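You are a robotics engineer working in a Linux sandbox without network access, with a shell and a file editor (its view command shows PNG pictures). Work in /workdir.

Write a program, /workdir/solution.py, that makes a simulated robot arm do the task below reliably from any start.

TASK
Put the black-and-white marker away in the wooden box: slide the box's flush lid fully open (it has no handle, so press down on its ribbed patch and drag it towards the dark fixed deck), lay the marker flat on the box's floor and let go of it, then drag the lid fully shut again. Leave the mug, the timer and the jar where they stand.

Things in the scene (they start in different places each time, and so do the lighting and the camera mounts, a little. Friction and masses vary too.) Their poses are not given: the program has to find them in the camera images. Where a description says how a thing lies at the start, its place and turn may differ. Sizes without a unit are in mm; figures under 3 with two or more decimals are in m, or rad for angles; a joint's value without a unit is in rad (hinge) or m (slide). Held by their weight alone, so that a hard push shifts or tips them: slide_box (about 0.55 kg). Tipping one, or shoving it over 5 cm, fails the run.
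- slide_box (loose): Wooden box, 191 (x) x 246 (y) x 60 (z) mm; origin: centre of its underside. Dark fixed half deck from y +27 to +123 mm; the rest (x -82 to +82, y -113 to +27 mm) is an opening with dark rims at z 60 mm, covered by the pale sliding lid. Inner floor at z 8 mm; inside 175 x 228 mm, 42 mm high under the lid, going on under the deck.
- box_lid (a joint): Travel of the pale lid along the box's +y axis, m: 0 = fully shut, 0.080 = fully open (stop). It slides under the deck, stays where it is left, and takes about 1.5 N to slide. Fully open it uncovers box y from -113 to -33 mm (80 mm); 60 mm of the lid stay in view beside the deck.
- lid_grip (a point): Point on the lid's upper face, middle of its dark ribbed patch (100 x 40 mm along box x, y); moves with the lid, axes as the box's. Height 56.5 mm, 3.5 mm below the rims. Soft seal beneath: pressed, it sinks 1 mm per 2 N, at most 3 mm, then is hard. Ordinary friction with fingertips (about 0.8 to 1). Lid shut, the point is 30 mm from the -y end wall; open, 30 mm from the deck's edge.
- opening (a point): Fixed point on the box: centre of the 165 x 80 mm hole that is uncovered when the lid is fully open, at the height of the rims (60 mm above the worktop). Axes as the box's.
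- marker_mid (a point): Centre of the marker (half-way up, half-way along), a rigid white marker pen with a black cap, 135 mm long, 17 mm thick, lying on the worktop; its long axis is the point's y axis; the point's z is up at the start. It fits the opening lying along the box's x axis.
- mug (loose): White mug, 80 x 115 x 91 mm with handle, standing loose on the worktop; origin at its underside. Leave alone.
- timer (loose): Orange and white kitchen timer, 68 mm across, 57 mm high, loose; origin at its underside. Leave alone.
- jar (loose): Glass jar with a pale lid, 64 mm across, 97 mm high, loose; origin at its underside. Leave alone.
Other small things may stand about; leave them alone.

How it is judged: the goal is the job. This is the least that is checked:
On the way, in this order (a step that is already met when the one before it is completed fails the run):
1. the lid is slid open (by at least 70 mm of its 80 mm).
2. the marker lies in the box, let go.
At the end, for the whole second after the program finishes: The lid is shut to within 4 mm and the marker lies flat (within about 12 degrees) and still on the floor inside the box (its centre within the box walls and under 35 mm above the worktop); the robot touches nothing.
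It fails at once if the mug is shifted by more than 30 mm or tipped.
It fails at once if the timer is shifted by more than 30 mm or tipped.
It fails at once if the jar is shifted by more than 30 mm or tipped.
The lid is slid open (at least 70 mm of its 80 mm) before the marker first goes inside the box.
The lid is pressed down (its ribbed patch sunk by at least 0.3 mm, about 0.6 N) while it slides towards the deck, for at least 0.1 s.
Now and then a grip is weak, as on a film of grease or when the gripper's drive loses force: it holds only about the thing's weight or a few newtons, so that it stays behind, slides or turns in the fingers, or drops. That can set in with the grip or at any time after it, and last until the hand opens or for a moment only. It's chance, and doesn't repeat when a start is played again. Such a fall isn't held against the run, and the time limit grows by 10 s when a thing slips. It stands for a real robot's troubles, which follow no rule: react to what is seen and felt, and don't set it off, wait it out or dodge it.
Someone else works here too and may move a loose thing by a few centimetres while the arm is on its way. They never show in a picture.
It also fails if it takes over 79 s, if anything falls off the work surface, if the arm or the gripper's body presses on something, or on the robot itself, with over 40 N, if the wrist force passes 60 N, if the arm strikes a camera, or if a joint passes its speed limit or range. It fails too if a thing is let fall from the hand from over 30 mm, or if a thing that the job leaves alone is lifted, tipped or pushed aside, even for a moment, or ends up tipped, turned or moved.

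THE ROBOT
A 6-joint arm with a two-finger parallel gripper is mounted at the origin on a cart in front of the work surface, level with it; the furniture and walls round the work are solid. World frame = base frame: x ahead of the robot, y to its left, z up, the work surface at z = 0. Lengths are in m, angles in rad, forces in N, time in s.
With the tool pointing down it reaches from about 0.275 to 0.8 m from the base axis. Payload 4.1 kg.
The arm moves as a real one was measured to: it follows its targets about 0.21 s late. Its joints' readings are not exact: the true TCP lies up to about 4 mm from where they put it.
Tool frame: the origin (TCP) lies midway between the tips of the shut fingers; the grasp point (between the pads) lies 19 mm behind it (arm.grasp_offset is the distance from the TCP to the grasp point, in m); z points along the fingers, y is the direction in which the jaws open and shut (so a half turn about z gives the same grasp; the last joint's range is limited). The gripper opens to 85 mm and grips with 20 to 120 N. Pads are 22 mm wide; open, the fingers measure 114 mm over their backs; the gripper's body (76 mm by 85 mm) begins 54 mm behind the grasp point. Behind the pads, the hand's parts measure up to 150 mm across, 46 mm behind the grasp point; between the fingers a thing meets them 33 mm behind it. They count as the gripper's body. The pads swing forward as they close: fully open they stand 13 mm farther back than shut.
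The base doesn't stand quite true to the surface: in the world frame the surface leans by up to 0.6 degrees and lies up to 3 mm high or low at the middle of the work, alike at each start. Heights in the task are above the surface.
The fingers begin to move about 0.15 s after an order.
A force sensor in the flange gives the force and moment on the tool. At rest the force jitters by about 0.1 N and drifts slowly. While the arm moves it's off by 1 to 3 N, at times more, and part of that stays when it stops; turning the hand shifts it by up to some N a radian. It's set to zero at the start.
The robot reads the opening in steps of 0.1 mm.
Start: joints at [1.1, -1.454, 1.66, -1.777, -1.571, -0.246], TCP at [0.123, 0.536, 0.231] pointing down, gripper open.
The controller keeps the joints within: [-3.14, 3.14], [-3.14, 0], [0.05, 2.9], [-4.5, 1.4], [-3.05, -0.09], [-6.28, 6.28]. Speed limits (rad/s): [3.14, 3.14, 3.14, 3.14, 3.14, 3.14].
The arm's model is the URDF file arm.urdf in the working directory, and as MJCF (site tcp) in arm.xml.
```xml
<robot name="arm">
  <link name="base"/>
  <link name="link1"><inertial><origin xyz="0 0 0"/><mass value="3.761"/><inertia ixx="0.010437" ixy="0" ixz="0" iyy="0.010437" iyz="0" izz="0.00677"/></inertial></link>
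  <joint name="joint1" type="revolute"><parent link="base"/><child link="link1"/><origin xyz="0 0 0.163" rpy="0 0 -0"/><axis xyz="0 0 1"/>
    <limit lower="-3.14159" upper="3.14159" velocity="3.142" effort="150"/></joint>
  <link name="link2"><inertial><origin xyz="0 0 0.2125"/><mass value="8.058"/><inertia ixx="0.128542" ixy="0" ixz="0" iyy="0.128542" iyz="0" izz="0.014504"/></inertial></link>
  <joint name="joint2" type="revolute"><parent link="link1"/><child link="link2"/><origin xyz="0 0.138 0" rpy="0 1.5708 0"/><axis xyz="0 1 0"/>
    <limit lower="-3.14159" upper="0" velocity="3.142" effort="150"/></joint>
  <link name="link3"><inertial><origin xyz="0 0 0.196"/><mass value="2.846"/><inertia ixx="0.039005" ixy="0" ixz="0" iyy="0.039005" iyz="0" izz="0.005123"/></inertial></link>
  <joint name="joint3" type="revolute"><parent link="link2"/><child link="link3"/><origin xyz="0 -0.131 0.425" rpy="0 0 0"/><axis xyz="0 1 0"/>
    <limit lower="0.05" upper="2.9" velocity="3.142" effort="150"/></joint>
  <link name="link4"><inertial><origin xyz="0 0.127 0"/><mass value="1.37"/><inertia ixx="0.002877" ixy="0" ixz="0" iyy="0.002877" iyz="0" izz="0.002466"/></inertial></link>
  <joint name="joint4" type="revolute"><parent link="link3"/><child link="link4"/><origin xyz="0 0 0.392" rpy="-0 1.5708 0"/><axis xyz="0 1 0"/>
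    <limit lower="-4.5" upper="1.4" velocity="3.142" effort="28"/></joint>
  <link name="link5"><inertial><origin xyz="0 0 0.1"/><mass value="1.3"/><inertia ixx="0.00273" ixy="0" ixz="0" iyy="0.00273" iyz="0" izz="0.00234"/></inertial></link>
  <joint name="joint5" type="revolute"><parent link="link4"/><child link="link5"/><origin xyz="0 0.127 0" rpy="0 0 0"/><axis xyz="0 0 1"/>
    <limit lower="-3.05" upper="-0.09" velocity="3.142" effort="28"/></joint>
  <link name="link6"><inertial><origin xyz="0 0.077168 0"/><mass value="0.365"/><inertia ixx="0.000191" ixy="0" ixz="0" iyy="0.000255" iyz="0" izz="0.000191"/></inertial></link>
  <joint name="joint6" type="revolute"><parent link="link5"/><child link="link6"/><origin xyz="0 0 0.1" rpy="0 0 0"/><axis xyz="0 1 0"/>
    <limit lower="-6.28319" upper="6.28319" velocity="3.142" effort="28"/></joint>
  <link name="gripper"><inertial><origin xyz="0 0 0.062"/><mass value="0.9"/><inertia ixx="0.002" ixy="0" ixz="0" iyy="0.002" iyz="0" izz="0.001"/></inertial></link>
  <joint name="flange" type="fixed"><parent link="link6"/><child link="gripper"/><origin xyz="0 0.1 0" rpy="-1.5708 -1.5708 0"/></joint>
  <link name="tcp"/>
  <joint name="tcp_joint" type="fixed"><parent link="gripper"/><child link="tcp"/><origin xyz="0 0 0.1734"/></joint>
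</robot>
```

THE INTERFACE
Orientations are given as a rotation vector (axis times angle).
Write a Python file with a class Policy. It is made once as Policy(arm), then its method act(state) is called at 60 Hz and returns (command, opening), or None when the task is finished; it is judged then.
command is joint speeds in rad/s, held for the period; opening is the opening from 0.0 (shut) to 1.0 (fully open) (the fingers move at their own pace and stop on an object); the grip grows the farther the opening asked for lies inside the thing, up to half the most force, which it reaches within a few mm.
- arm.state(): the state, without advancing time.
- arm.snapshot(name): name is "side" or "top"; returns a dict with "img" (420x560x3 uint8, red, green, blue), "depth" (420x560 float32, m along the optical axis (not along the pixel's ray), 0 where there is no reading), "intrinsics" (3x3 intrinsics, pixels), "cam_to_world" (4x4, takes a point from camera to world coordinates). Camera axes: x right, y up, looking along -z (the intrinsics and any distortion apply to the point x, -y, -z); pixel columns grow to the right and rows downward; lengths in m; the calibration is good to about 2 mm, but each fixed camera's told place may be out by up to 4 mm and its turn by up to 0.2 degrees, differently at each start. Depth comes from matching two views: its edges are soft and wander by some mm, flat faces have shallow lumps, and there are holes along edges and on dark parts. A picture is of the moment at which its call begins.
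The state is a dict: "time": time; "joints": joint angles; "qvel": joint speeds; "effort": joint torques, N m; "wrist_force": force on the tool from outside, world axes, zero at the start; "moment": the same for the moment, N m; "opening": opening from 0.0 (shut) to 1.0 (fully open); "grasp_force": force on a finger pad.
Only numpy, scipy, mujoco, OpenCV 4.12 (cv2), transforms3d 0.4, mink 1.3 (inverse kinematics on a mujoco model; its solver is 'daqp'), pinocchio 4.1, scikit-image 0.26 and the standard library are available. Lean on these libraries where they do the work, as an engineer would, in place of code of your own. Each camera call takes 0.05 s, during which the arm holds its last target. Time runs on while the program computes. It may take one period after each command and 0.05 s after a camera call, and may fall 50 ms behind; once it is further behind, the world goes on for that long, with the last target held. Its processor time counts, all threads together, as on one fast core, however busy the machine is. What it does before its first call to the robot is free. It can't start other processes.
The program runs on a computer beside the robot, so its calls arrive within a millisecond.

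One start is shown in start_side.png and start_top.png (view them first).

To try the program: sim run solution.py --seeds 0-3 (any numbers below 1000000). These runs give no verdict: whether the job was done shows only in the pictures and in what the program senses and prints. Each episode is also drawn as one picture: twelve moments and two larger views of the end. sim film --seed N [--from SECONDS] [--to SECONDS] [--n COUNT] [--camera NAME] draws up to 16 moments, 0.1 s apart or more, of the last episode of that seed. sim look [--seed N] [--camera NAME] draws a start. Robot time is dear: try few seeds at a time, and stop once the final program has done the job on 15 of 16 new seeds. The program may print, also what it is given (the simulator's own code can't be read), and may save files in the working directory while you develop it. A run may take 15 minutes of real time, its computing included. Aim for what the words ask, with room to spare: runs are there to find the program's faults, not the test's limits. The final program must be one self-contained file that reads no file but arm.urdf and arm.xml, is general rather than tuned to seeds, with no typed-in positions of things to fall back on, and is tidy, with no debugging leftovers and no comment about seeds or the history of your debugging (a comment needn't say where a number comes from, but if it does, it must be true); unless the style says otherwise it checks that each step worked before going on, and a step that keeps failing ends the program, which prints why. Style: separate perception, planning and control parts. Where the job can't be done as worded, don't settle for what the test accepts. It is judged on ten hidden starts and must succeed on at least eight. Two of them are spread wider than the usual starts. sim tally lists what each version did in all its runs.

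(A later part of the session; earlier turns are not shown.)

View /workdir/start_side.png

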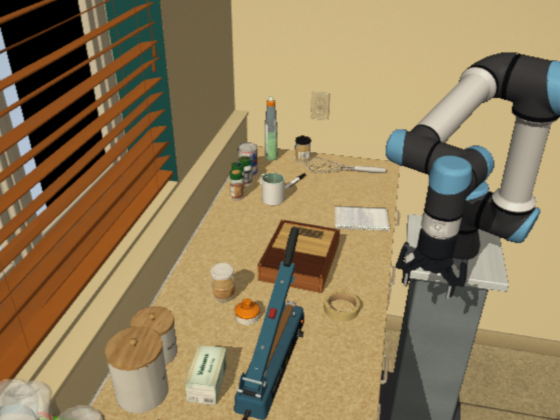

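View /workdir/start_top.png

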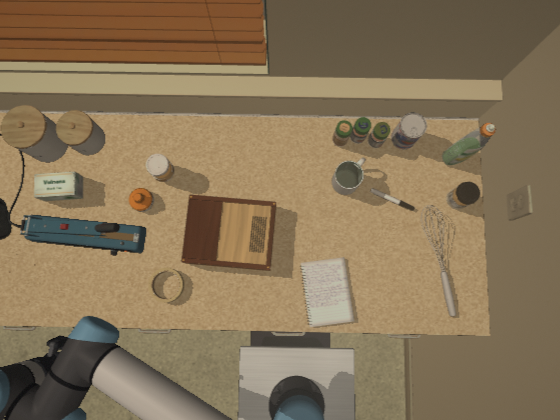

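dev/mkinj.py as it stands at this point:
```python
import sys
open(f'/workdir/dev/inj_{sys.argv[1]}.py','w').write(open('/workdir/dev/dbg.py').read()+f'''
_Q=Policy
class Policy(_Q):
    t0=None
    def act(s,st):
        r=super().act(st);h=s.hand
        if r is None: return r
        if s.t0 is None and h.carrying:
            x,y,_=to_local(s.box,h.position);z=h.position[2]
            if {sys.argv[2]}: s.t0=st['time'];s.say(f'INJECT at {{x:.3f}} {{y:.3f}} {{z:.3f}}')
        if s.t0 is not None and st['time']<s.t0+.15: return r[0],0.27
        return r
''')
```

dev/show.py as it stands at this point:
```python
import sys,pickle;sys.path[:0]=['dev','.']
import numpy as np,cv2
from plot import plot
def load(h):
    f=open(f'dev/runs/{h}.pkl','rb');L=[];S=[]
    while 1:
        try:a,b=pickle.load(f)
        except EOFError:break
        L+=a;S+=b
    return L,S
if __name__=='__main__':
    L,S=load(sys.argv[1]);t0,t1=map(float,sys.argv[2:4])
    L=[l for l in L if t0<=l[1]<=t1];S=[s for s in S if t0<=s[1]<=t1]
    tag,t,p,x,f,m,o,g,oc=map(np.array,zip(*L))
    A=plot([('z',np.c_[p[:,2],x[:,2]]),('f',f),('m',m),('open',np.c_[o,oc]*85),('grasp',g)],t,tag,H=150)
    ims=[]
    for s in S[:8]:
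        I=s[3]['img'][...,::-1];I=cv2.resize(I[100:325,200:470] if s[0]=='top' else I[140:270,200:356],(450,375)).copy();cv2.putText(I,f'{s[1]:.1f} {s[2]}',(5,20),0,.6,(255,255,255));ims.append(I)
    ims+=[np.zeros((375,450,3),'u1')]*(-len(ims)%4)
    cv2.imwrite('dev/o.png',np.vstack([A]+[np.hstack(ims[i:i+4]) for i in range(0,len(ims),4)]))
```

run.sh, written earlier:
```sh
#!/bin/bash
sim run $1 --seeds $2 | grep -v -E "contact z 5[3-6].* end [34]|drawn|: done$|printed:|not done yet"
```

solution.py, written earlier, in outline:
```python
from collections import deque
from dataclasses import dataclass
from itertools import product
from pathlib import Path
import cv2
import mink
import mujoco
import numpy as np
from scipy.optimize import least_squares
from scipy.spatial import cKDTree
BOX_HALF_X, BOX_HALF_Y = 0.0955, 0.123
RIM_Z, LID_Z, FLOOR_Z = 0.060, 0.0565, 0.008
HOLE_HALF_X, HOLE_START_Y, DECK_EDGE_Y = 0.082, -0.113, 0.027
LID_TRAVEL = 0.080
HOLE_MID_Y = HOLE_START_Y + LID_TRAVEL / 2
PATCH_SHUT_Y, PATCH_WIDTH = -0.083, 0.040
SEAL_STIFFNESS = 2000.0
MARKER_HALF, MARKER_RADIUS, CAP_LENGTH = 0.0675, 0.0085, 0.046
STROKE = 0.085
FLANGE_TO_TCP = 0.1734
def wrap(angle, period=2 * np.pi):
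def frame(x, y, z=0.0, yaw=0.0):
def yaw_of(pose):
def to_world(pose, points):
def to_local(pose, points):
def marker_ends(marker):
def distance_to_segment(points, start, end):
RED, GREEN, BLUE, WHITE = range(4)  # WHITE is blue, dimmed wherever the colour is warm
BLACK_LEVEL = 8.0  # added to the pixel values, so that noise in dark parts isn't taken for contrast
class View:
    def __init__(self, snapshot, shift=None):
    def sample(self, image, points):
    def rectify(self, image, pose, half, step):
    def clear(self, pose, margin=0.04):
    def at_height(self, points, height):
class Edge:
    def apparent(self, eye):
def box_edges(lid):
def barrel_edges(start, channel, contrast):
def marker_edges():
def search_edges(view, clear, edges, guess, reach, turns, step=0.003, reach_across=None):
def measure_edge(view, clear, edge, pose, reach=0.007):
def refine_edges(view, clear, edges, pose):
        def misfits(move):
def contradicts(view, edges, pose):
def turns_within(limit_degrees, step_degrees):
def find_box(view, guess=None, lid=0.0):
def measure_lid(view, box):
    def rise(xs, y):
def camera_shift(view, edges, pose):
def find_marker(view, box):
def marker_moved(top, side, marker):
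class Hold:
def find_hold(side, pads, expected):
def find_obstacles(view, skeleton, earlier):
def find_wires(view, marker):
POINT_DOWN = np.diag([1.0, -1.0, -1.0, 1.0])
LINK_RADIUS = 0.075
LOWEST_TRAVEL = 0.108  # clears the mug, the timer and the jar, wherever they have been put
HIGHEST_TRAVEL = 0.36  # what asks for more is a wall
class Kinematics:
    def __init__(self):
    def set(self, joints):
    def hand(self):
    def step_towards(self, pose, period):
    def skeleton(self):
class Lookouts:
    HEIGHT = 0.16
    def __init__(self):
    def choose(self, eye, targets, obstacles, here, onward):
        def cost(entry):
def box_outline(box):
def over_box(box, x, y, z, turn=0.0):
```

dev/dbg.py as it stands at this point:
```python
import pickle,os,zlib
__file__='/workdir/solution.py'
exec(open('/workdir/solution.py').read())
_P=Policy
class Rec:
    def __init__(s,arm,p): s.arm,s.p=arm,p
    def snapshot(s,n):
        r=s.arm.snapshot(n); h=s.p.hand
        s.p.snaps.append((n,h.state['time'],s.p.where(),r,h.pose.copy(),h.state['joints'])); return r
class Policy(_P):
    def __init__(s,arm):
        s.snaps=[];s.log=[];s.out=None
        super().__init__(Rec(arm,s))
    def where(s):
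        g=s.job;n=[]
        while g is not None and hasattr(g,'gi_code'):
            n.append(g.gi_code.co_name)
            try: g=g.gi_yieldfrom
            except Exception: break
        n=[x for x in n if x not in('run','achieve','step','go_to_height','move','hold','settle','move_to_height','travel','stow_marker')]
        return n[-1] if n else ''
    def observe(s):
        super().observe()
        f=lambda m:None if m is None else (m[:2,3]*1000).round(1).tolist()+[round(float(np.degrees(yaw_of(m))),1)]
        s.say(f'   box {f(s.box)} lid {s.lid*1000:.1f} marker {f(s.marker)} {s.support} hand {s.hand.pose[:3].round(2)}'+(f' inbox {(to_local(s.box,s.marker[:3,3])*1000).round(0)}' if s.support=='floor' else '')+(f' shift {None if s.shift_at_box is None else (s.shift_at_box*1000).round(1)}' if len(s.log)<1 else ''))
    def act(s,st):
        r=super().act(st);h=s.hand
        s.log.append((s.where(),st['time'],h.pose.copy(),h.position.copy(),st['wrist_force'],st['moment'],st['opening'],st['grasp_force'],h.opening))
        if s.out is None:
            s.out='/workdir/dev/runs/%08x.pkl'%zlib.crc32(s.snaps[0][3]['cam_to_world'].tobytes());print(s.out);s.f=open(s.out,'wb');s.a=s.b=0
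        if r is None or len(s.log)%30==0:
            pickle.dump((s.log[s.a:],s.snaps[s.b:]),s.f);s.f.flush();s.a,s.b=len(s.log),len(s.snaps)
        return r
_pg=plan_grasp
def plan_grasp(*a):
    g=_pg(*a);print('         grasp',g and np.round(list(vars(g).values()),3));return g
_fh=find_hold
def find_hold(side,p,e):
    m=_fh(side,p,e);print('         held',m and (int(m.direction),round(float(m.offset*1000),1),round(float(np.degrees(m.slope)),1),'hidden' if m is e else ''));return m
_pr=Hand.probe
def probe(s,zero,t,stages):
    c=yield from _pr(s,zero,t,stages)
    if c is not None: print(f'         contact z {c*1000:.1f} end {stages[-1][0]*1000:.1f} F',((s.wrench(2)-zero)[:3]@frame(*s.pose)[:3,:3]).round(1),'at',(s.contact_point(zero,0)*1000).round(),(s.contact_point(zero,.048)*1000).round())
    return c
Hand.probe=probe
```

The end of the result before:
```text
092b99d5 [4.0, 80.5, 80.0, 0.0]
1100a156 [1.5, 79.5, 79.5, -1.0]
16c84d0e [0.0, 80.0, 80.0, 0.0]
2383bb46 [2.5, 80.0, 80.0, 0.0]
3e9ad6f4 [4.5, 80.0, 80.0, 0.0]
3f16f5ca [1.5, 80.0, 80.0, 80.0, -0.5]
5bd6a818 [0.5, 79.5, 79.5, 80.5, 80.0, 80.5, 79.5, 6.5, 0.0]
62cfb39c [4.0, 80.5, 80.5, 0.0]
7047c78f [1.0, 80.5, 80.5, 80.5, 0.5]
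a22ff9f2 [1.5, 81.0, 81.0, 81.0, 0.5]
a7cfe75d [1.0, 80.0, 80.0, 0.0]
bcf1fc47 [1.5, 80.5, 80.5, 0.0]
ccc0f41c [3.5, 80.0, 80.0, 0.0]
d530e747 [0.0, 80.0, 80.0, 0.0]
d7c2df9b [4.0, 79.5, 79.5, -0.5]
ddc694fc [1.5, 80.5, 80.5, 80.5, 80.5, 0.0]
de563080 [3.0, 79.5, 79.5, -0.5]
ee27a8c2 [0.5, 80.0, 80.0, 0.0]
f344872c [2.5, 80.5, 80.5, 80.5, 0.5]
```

```bash
cd /workdir; python dev/mkinj.py c "z>.02"; python dev/mkinj.py d "z<.08 and y>-0.1"; python dev/mkinj.py e "z<.08 and y>-0.1"
sed -i "s|exec(open('/workdir/solution.py').read())|exec(open('/workdir/solution.py').read().replace('HOLE_MID_Y + 0.018','(HOLE_MID_Y+0.018 if self.t0 else 0.0)'))|" dev/inj_d.py
sed -i "s|exec(open('/workdir/solution.py').read())|exec(open('/workdir/solution.py').read().replace('over_box(self.box, 0.0, y, hover_z)','over_box(self.box, 0.0, y, hover_z, 0 if self.t0 else 0.8)'))|" dev/inj_e.py
dev/run.sh dev/inj_c.py 22; dev/run.sh dev/inj_d.py 23; dev/run.sh dev/inj_e.py 24
```

```text
seed 22: ran (25.25 s, 2.73 s of it while the program computed)
  peaks (forces smoothed over 0.04 s; joint_speed as a share of its limit): {'wrist_N': 8.69, 'joint_speed': 0.38}
      0.0 s:    box [648.2, 77.5, 5.1] lid 2.5 marker [548.9, -238.1, 144.4] worktop hand [0.12 0.54 0.23] shift [ 2.1 -2.5  0. ]
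    /workdir/dev/runs/36851add.pkl
     11.6 s:    box [648.3, 77.5, 5.1] lid 80.5 marker [548.9, -238.0, 144.4] worktop hand [ 0.48 -0.33  0.16]
             grasp [0.    0.052 0.012]
             contact z -4.7 end -12.4 F [ 2.2 -0.2  5.5] at [28. 36.] [47. 27.]
     18.3 s: INJECT at -0.127 -0.305 0.020
     18.7 s: lay the marker in the box: the marker slipped out of the fingers
     20.2 s:    box [648.3, 77.5, 5.1] lid 80.5 marker None None hand [ 0.48 -0.33  0.16]
     20.2 s: lay the marker in the box: the marker isn't to be seen
     21.7 s:    box [648.3, 77.5, 5.1] lid 80.5 marker None None hand [ 0.56 -0.15  0.16]
     21.7 s: lay the marker in the box: the marker isn't to be seen
     21.7 s:    box [648.3, 77.5, 5.1] lid 80.5 marker None None hand [ 0.56 -0.15  0.16]
     21.7 s: lay the marker in the box: the marker isn't to be seen
     21.7 s:    box [648.3, 77.5, 5.1] lid 80.5 marker None None hand [ 0.56 -0.15  0.16]
     21.7 s: lay the marker in the box: the marker isn't to be seen
     21.7 s:    box [648.3, 77.5, 5.1] lid 80.5 marker None None hand [ 0.56 -0.15  0.16]
     21.7 s: lay the marker in the box: the marker isn't to be seen
     21.7 s:    box [648.3, 77.5, 5.1] lid 80.5 marker None None hand [ 0.56 -0.15  0.16]
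     21.7 s: giving up: couldn't lay the marker in the box in 6 tries
1 run
seed 23: ran (13.57 s, 1.72 s of it while the program computed)
  peaks (forces smoothed over 0.04 s; joint_speed as a share of its limit): {'wrist_N': 6.49, 'joint_speed': 0.29}
      0.0 s:    box [647.2, 163.9, -13.6] lid 0.0 marker [568.8, -323.1, 118.2] worktop hand [0.12 0.54 0.23] shift [ 1.7 -3.4  0. ]
    /workdir/dev/runs/2eb21db0.pkl
     11.0 s:    box [647.0, 163.8, -13.7] lid 80.0 marker [568.8, -323.1, 118.2] worktop hand [ 0.46 -0.04  0.16]
             grasp None
             grasp None
             grasp None
             grasp None
             grasp [ 0.     0.052 -0.002]
             grasp [ 0.     0.052 -0.002]
             grasp [ 0.     0.052 -0.002]
             grasp [ 0.024  0.042 -0.001]
             grasp [ 0.024  0.042 -0.001]
             grasp [ 0.024  0.042 -0.001]
             grasp None
             grasp None
             grasp None
             grasp None
             grasp None
             grasp None
             grasp None
     11.0 s: giving up: there is no room for the fingers round the marker
1 run
seed 24: ran (31.02 s, 1.05 s of it while the program computed)
  peaks (forces smoothed over 0.04 s; joint_speed as a share of its limit): {'wrist_N': 8.98, 'joint_speed': 0.74}; upsets: ['marker was moved 35 mm at 2.6 s']
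      0.0 s:    box [547.7, 47.6, 0.2] lid 4.5 marker [532.2, -217.9, -73.9] worktop hand [0.12 0.54 0.23] shift [-7.6 16.   0. ]
    /workdir/dev/runs/82e69da0.pkl
     10.9 s:    box [547.7, 47.6, 0.2] lid 80.0 marker [500.7, -232.6, -74.0] worktop hand [ 0.36 -0.21  0.16]
             grasp [0.    0.052 0.036]
             contact z -4.4 end -12.0 F [1.6 0.8 5.2] at [29. 56.] [45. 62.]
     19.3 s: INJECT at -0.000 -0.056 0.080
             held (-1, 3.4, 0.8, '')
     19.7 s: lay the marker in the box: the marker slipped out of the fingers
     21.2 s:    box [547.7, 47.6, 0.2] lid 80.0 marker [550.5, -40.9, -168.0] floor hand [ 0.6  -0.16  0.16] inbox [  2. -89. -44.]
     29.3 s:    box [547.8, 47.5, 0.2] lid 0.5 marker None None hand [ 0.6  -0.16  0.16]
     29.3 s: done: the marker is in the box and the lid is shut
1 run
```

```bash
cd /workdir; cat > dev/t11.py <<'E'
import sys,glob;sys.path[:0]=['dev','.']
from show import *
from solution import *
K=Kinematics()
L,S=load('36851add');T=[s for s in S if s[0]=='top' and s[1]>19][:2]
ims=[cv2.resize(s[3]['img'][100:300,270:470,::-1],(600,600)) for s in T]
L,S=load('2eb21db0');s=[s for s in S if s[0]=='top'][-1];v=View(s[3]);b=find_box(v,find_box(View(S[0][3])),.08);m,_=find_marker(v,b);K.set(s[5]);o=find_obstacles(v,K.skeleton(),None);w=find_wires(v,m);so=surroundings(o,b,m)
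I=v.rectify(s[3]['img'],m,300,.0006)[:600,:600,::-1].copy()
for p in to_local(m,w):cv2.circle(I,(int(300+p[0]/.0006),int(300+p[1]/.0006)),1,(0,0,255),-1)
for p in to_local(m,so):cv2.circle(I,(int(300+p[0]/.0006),int(300+p[1]/.0006)),1,(255,0,0) if p[2]<.058 else (0,255,0),-1)
for sh in(0,.024,.048,-.035,-.048):print(sh,[round(hand_clearance(so,grasp_pose(m,sh),w_),4) for w_ in(.032,.052)],round(hand_clearance(w,grasp_pose(m,sh),.032),4))
cv2.imwrite('dev/o.png',np.hstack(ims+[I]))
for s in T:
  v=View(s[3]);b=find_box(v,b if 0 else None,.08);r,sc=search_edges(v,v.clear(b),marker_edges(),frame(*b[:2,3],.034),.6,turns_within(180,6));print(r[:3,3],yaw_of(r),sc)
E
python dev/t11.py
```

View /workdir/dev/o.png

```text
0 [np.float64(-0.0085), np.float64(-0.0101)] 0.0013
0.024 [np.float64(-0.0104), np.float64(-0.0115)] 0.0209
0.048 [np.float64(-0.0148), np.float64(-0.0159)] 0.0395
-0.035 [np.float64(-0.01), np.float64(-0.0117)] -0.0063
-0.048 [np.float64(-0.0045), np.float64(-0.0045)] -0.0016
[0.68729095 0.05051027 0.034     ] -3.141592653589793 0.6217801570892334
[ 0.12041671 -0.29536304  0.034     ] -0.10471975511965978 0.6343375444412231
```

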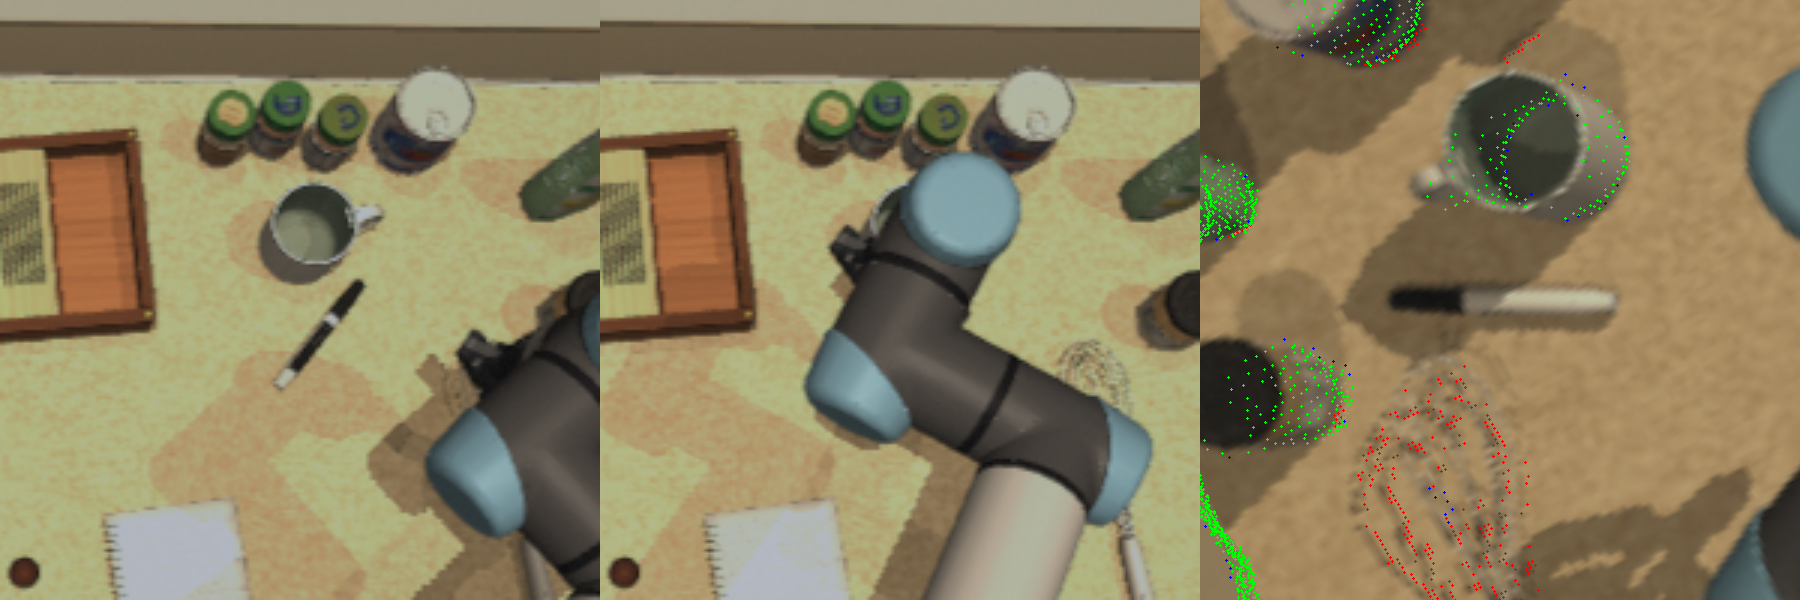

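```bash
cd /workdir; mkdir -p dev/st; cat > dev/grab2.py <<'E'
import pickle,zlib
class Policy:
    def __init__(s, arm):
        d={n:arm.snapshot(n) for n in('top','side')};d['q']=arm.state()['joints']
        h='%08x'%zlib.crc32(d['top']['cam_to_world'].tobytes());pickle.dump(d,open(f'/workdir/dev/st/{h}.pkl','wb'));print(h)
    def act(s,st): return None
E
sim run dev/grab2.py --seeds 100-147 | grep -v -E "peaks|printed" | paste - - | awk '{print $2,$NF}' > dev/st/index.txt; wc -l dev/st/index.txt
cat > dev/t12.py <<'E'
import sys,glob,pickle;sys.path[:0]=['dev','.']
from solution import *
K=Kinematics();R=[];ims=[]
for l in open('dev/st/index.txt'):
    a=l.split()
    if len(a)<2 or len(a[1])!=8: continue
    d=pickle.load(open(f'dev/st/{a[1]}.pkl','rb'));v=View(d['top']);b=find_box(v);m,su=find_marker(v,b)
    ims.append(cv2.putText(d['top']['img'][100:320,170:480,::-1].copy(),a[0],(5,20),0,.6,(255,255,255)))
    if m is None: print(a,'NO MARKER');continue
    K.set(d['q']);o=find_obstacles(v,K.skeleton(),None);w=find_wires(v,m);so=surroundings(o,b,m);g=plan_grasp(so,w,m,[])
    R.append((a[0],o,b,m,w))
    print(a[0],b[:2,3].round(2),round(np.degrees(yaw_of(b))),round(measure_lid(v,b)*1000,1),m[:2,3].round(2),su,g and np.round(list(vars(g).values()),3),plan_push(so,w,m) is not None)
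pickle.dump(R,open('dev/scenes.pkl','wb'))
ims+=[ims[0]*0]*(-len(ims)%6)
cv2.imwrite('dev/o.png',np.vstack([np.hstack(ims[i:i+6]) for i in range(0,len(ims),6)]))
E
python dev/t12.py
```

View /workdir/dev/o.png

```text
49 dev/st/index.txt
100: [ 0.62 -0.03] -16 6.5 [ 0.49 -0.31] worktop [-0.035  0.052  0.01 ] True
101: [0.54 0.06] 3 3.0 [ 0.46 -0.14] worktop [0.    0.052 0.018] True
102: [ 0.57 -0.01] -7 6.0 [ 0.5  -0.29] worktop [0.    0.052 0.017] False
103: [0.57 0.09] -12 2.0 [ 0.52 -0.16] worktop [0.    0.052 0.069] False
104: [0.65 0.06] -13 3.5 [ 0.52 -0.19] worktop [0.    0.052 0.032] True
105: [0.51 0.15] 8 5.5 [ 0.47 -0.31] worktop [0.048 0.052 0.014] False
106: [ 0.58 -0.05] 7 1.5 [ 0.36 -0.29] worktop [0.    0.052 0.054] True
107: [0.49 0.19] 13 3.0 [ 0.4  -0.31] worktop [0.    0.052 0.013] True
108: [0.5  0.09] 5 4.0 [ 0.41 -0.21] worktop [0.    0.052 0.019] True
109: [0.46 0.15] -8 4.0 [ 0.57 -0.2 ] worktop [0.024 0.052 0.017] False
110: [0.64 0.17] 0 5.5 [ 0.49 -0.24] worktop [0.    0.052 0.028] True
111: [0.63 0.06] -16 2.0 [ 0.53 -0.25] worktop [0.    0.052 0.036] True
112: [0.54 0.13] -17 0.5 [ 0.34 -0.29] worktop [0.    0.052 0.063] True
113: [ 0.58 -0.01] 4 5.0 [ 0.52 -0.25] worktop [0.012 0.052 0.018] False
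114: [0.68 0.08] 7 3.5 [ 0.55 -0.16] worktop [0.    0.052 0.052] False
115: [0.63 0.13] 9 3.0 [ 0.6  -0.24] worktop [0.    0.052 0.028] True
116: [0.54 0.07] 15 4.0 [ 0.36 -0.32] worktop [0.    0.052 0.012] True
117: [0.52 0.16] -8 1.0 [ 0.49 -0.32] worktop [ 0.     0.052 -0.019] False
118: [ 0.57 -0.04] 14 2.5 [ 0.42 -0.27] worktop [0.    0.052 0.04 ] True
119: [0.61 0.21] 7 2.0 [ 0.39 -0.25] worktop [0.    0.052 0.096] True
120: [0.69 0.04] 5 0.5 [ 0.51 -0.26] worktop [0.    0.052 0.015] True
121: [0.53 0.03] 3 5.5 [ 0.52 -0.23] worktop [0.    0.052 0.014] True
122: [ 0.59 -0.01] -10 4.5 [ 0.38 -0.22] worktop [0.    0.052 0.096] True
123: [ 0.58 -0.08] -11 2.0 [ 0.35 -0.27] worktop [0.    0.052 0.064] True
124: [0.66 0.09] 9 5.5 [ 0.61 -0.33] worktop [0.    0.042 0.011] False
125: [0.66 0.11] -11 2.0 [ 0.54 -0.25] worktop [0.024 0.052 0.016] False
126: [0.61 0.12] -2 3.5 [ 0.49 -0.22] worktop [0.    0.052 0.066] True
127: [0.56 0.05] 14 0.5 [ 0.48 -0.21] worktop [0.    0.052 0.068] True
128: [0.55 0.03] -3 5.5 [ 0.35 -0.26] worktop [0.    0.052 0.072] True
129: [0.65 0.11] 14 2.0 [ 0.42 -0.29] worktop [0.    0.042 0.013] True
130: [0.6 0. ] -12 2.0 [ 0.52 -0.3 ] worktop [-0.048  0.052 -0.004] True
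131: [0.61 0.11] -12 2.5 [ 0.52 -0.18] worktop [0.    0.052 0.047] True
132: [0.63 0.09] 13 4.5 [ 0.48 -0.28] worktop [0.    0.042 0.012] True
133: [0.65 0.17] -12 3.5 [ 0.58 -0.16] worktop [-0.048  0.052  0.018] True
134: [0.63 0.16] 10 2.0 [ 0.49 -0.26] worktop [0.    0.052 0.033] True
135: [0.62 0.08] -13 1.0 [ 0.5  -0.16] worktop [0.    0.052 0.023] True
136: [0.55 0.07] -4 5.5 [ 0.44 -0.22] worktop [0.    0.052 0.068] True
137: [0.59 0.12] 4 5.0 [ 0.45 -0.17] worktop [0.    0.052 0.047] True
138: [0.58 0.15] 15 2.5 [ 0.52 -0.19] worktop [0.    0.052 0.049] True
139: [0.54 0.16] 9 2.0 [ 0.57 -0.18] worktop [0.    0.052 0.027] True
140: [0.62 0.12] -10 5.0 [ 0.54 -0.33] worktop [-0.008  0.052 -0.007] True
141: [0.63 0.23] -11 2.5 [ 0.45 -0.24] worktop [0.    0.052 0.028] False
142: [0.55 0.08] 16 4.5 [ 0.55 -0.15] worktop [0.024 0.052 0.011] True
143: [0.52 0.17] 5 4.0 [ 0.47 -0.25] worktop [0.    0.052 0.04 ] True
144: [0.59 0.06] 0 5.0 [ 0.48 -0.26] worktop [0.    0.052 0.059] False
145: [0.57 0.11] -10 3.5 [ 0.59 -0.16] worktop None True
146: [0.65 0.07] -12 1.0 [ 0.45 -0.19] worktop [0.    0.052 0.1  ] True
147: [0.54 0.12] -3 5.0 [ 0.41 -0.24] worktop [0.    0.052 0.056] True
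```

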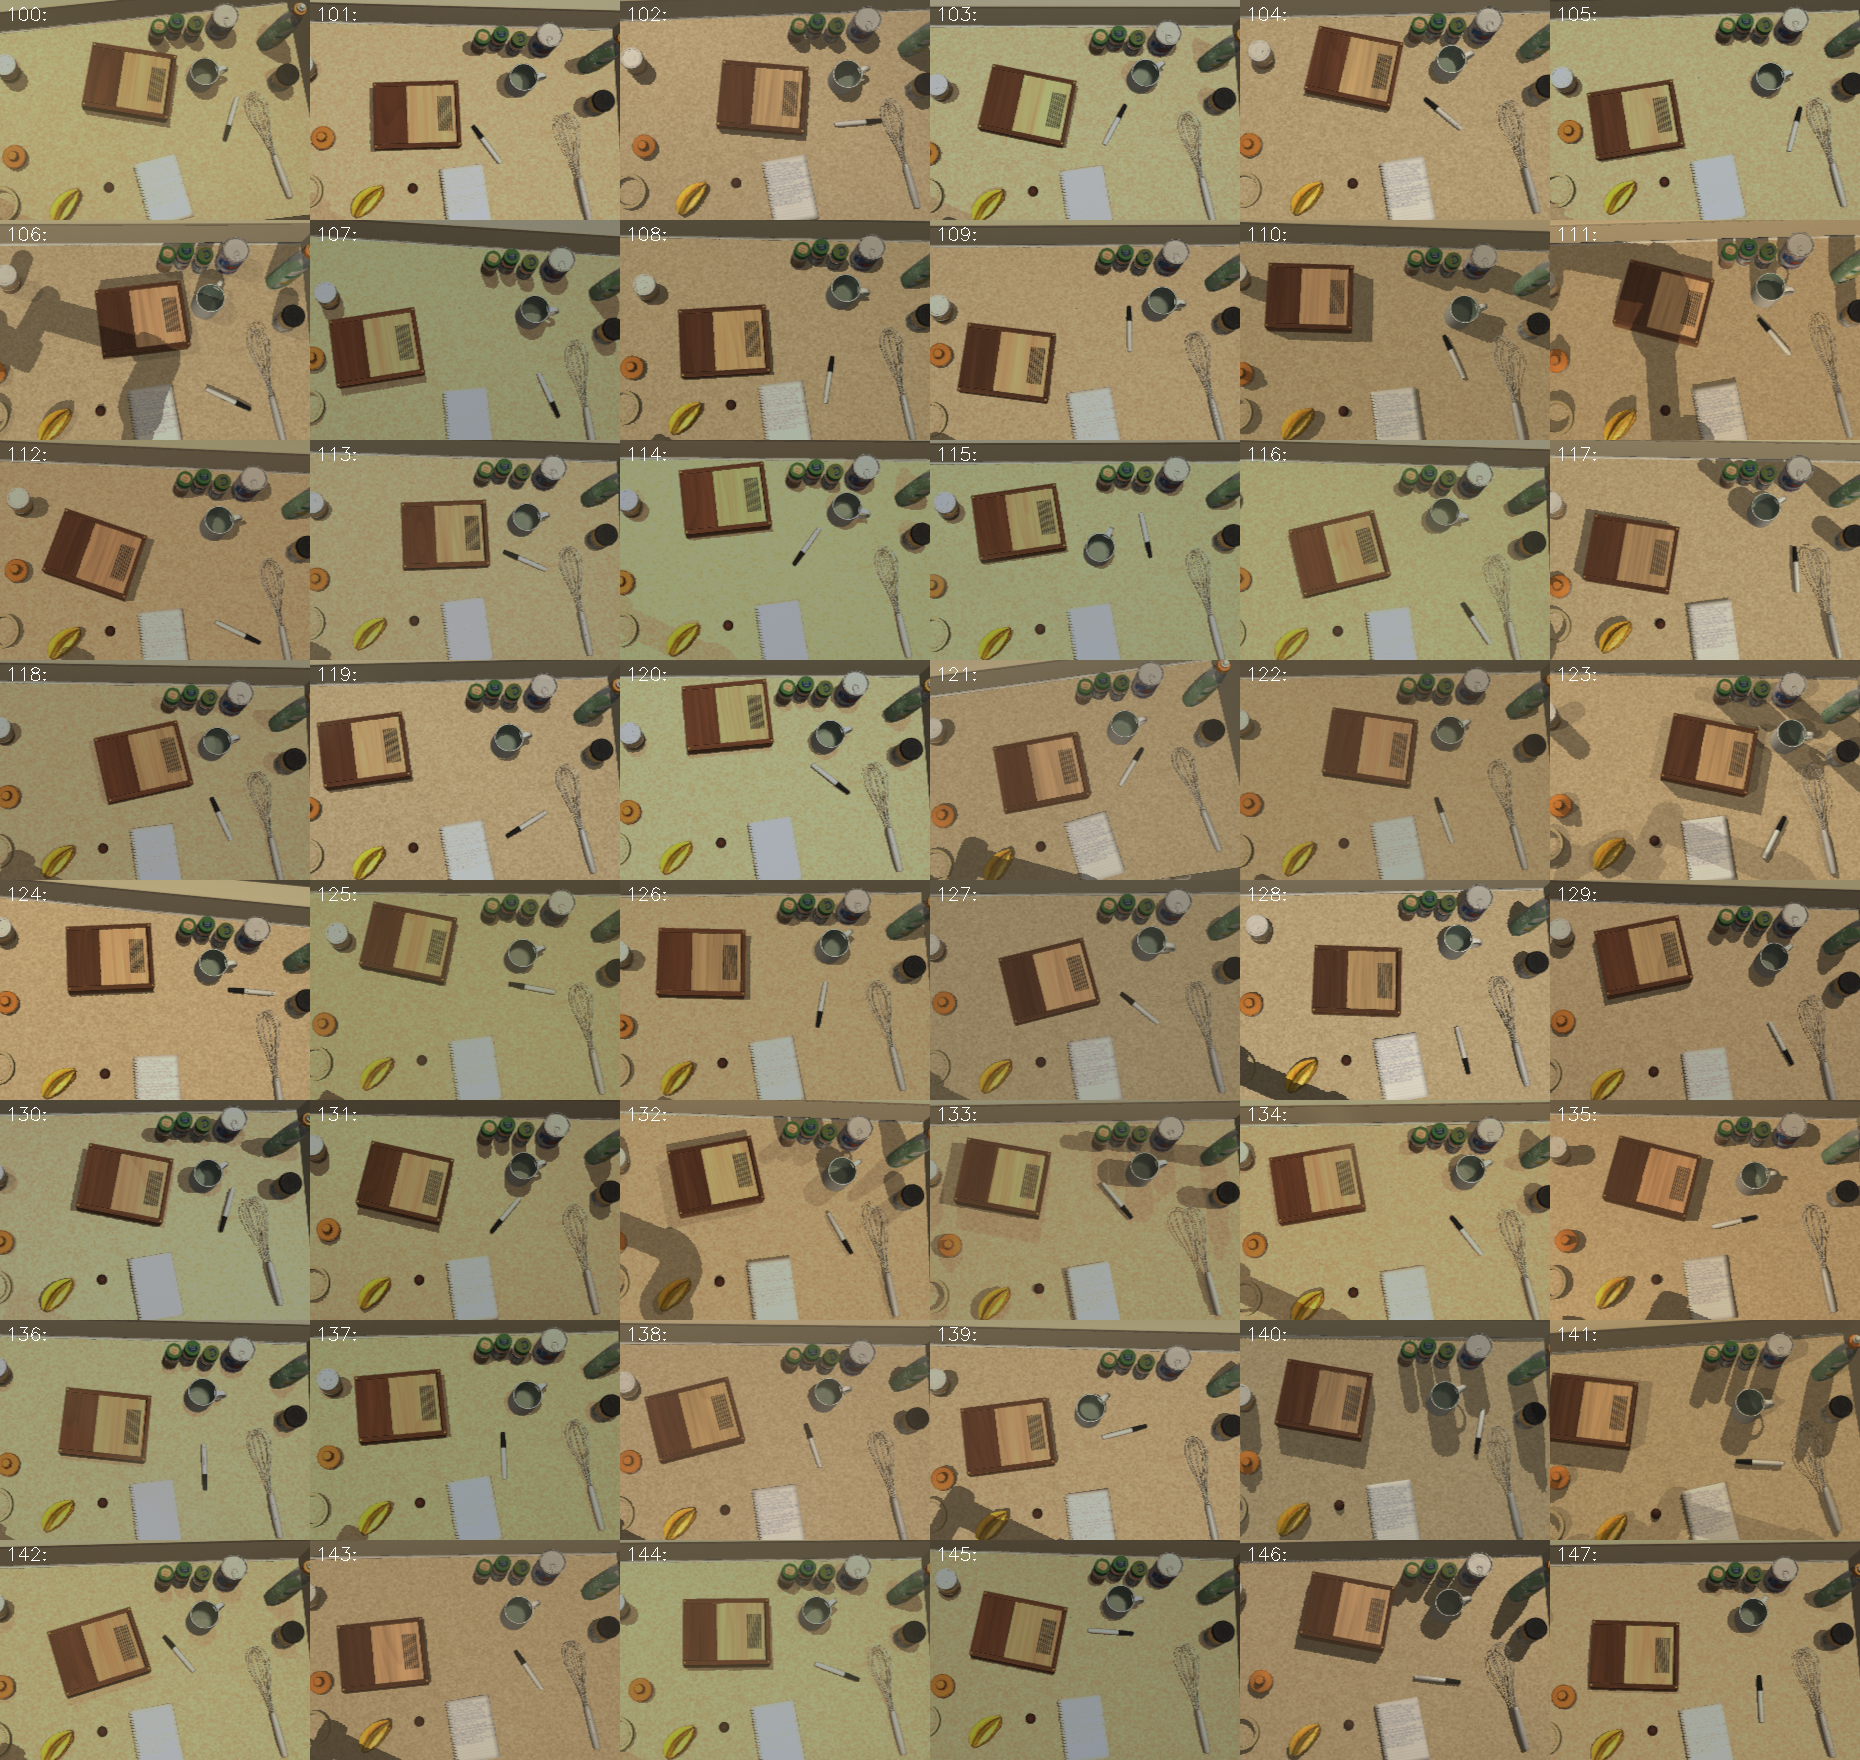

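```bash
cd /workdir; cat > dev/mc.py <<'E'
import sys,pickle;sys.path[:0]=['dev','.']
from solution import *
from scipy.spatial.transform import Rotation as Ro
from collections import Counter
R=pickle.load(open('dev/scenes.pkl','rb'));rng=np.random.default_rng(0)
def cols(p):
    p=p.copy();p[:,2]=np.minimum(p[:,2],.105)
    return np.concatenate([p*[1,1,f] for f in(1,.85,.7,.55,.4)])
def tilt(m,sh,r,p,z=0):
    T=grasp_pose(m,sh);T[:3,:3]=T[:3,:3]@Ro.from_euler('xy',[r,p],degrees=True).as_matrix();T[2,3]+=z;return T
C=Counter();n=0
for name,o,b,m0,w in R:
  so=surroundings(o,b,m0)
  for k in range(6):
    a=rng.uniform(0,6.28);d=rng.uniform(.015,.035)*(k>1 or k==1)
    m=frame(d*np.cos(a),d*np.sin(a))@m0
    al=np.r_[so,w];al=al[np.linalg.norm(al[:,:2]-m[:2,3],axis=1)<.25]
    if k and distance_to_segment(al[:,:2],*marker_ends(m)[:,:2]).min()<.012: continue
    n+=1;c=cols(al)
    sh=(0,.012,.024,.036,.048,-.008,-.035,-.048)
    v=max(hand_clearance(al,grasp_pose(m,s),.032) for s in sh)>.005
    if v: C['v']+=1;continue
    r=max(hand_clearance(c,tilt(m,s,q,0,.004),.032) for s in sh for q in(12,-12))>.005
    pu=plan_push(so,w,m) is not None
    pl=False
    for s in(.055,-.055):
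      for p in(20,35,45):
        if hand_clearance(c,tilt(m,s,0,p*np.sign(s),.006),.032)>.005:
          for D in(.04,.07,.1):
            g=plan_grasp(so,w,m@frame(np.sign(s)*D,0),[])
            if g and g.clearance>.008 and hand_clearance(c,tilt(m,s+np.sign(s)*D,0,p*np.sign(s),.006),.032)>.005: pl=True
    C[('roll' if r else '-','push' if pu else '-','pull' if pl else '-')]+=1
print(n,C)
E
python dev/mc.py
```

```text
266 Counter({'v': 248, ('roll', 'push', 'pull'): 6, ('roll', 'push', '-'): 5, ('-', 'push', '-'): 3, ('roll', '-', 'pull'): 2, ('-', '-', '-'): 1, ('roll', '-', '-'): 1})
```

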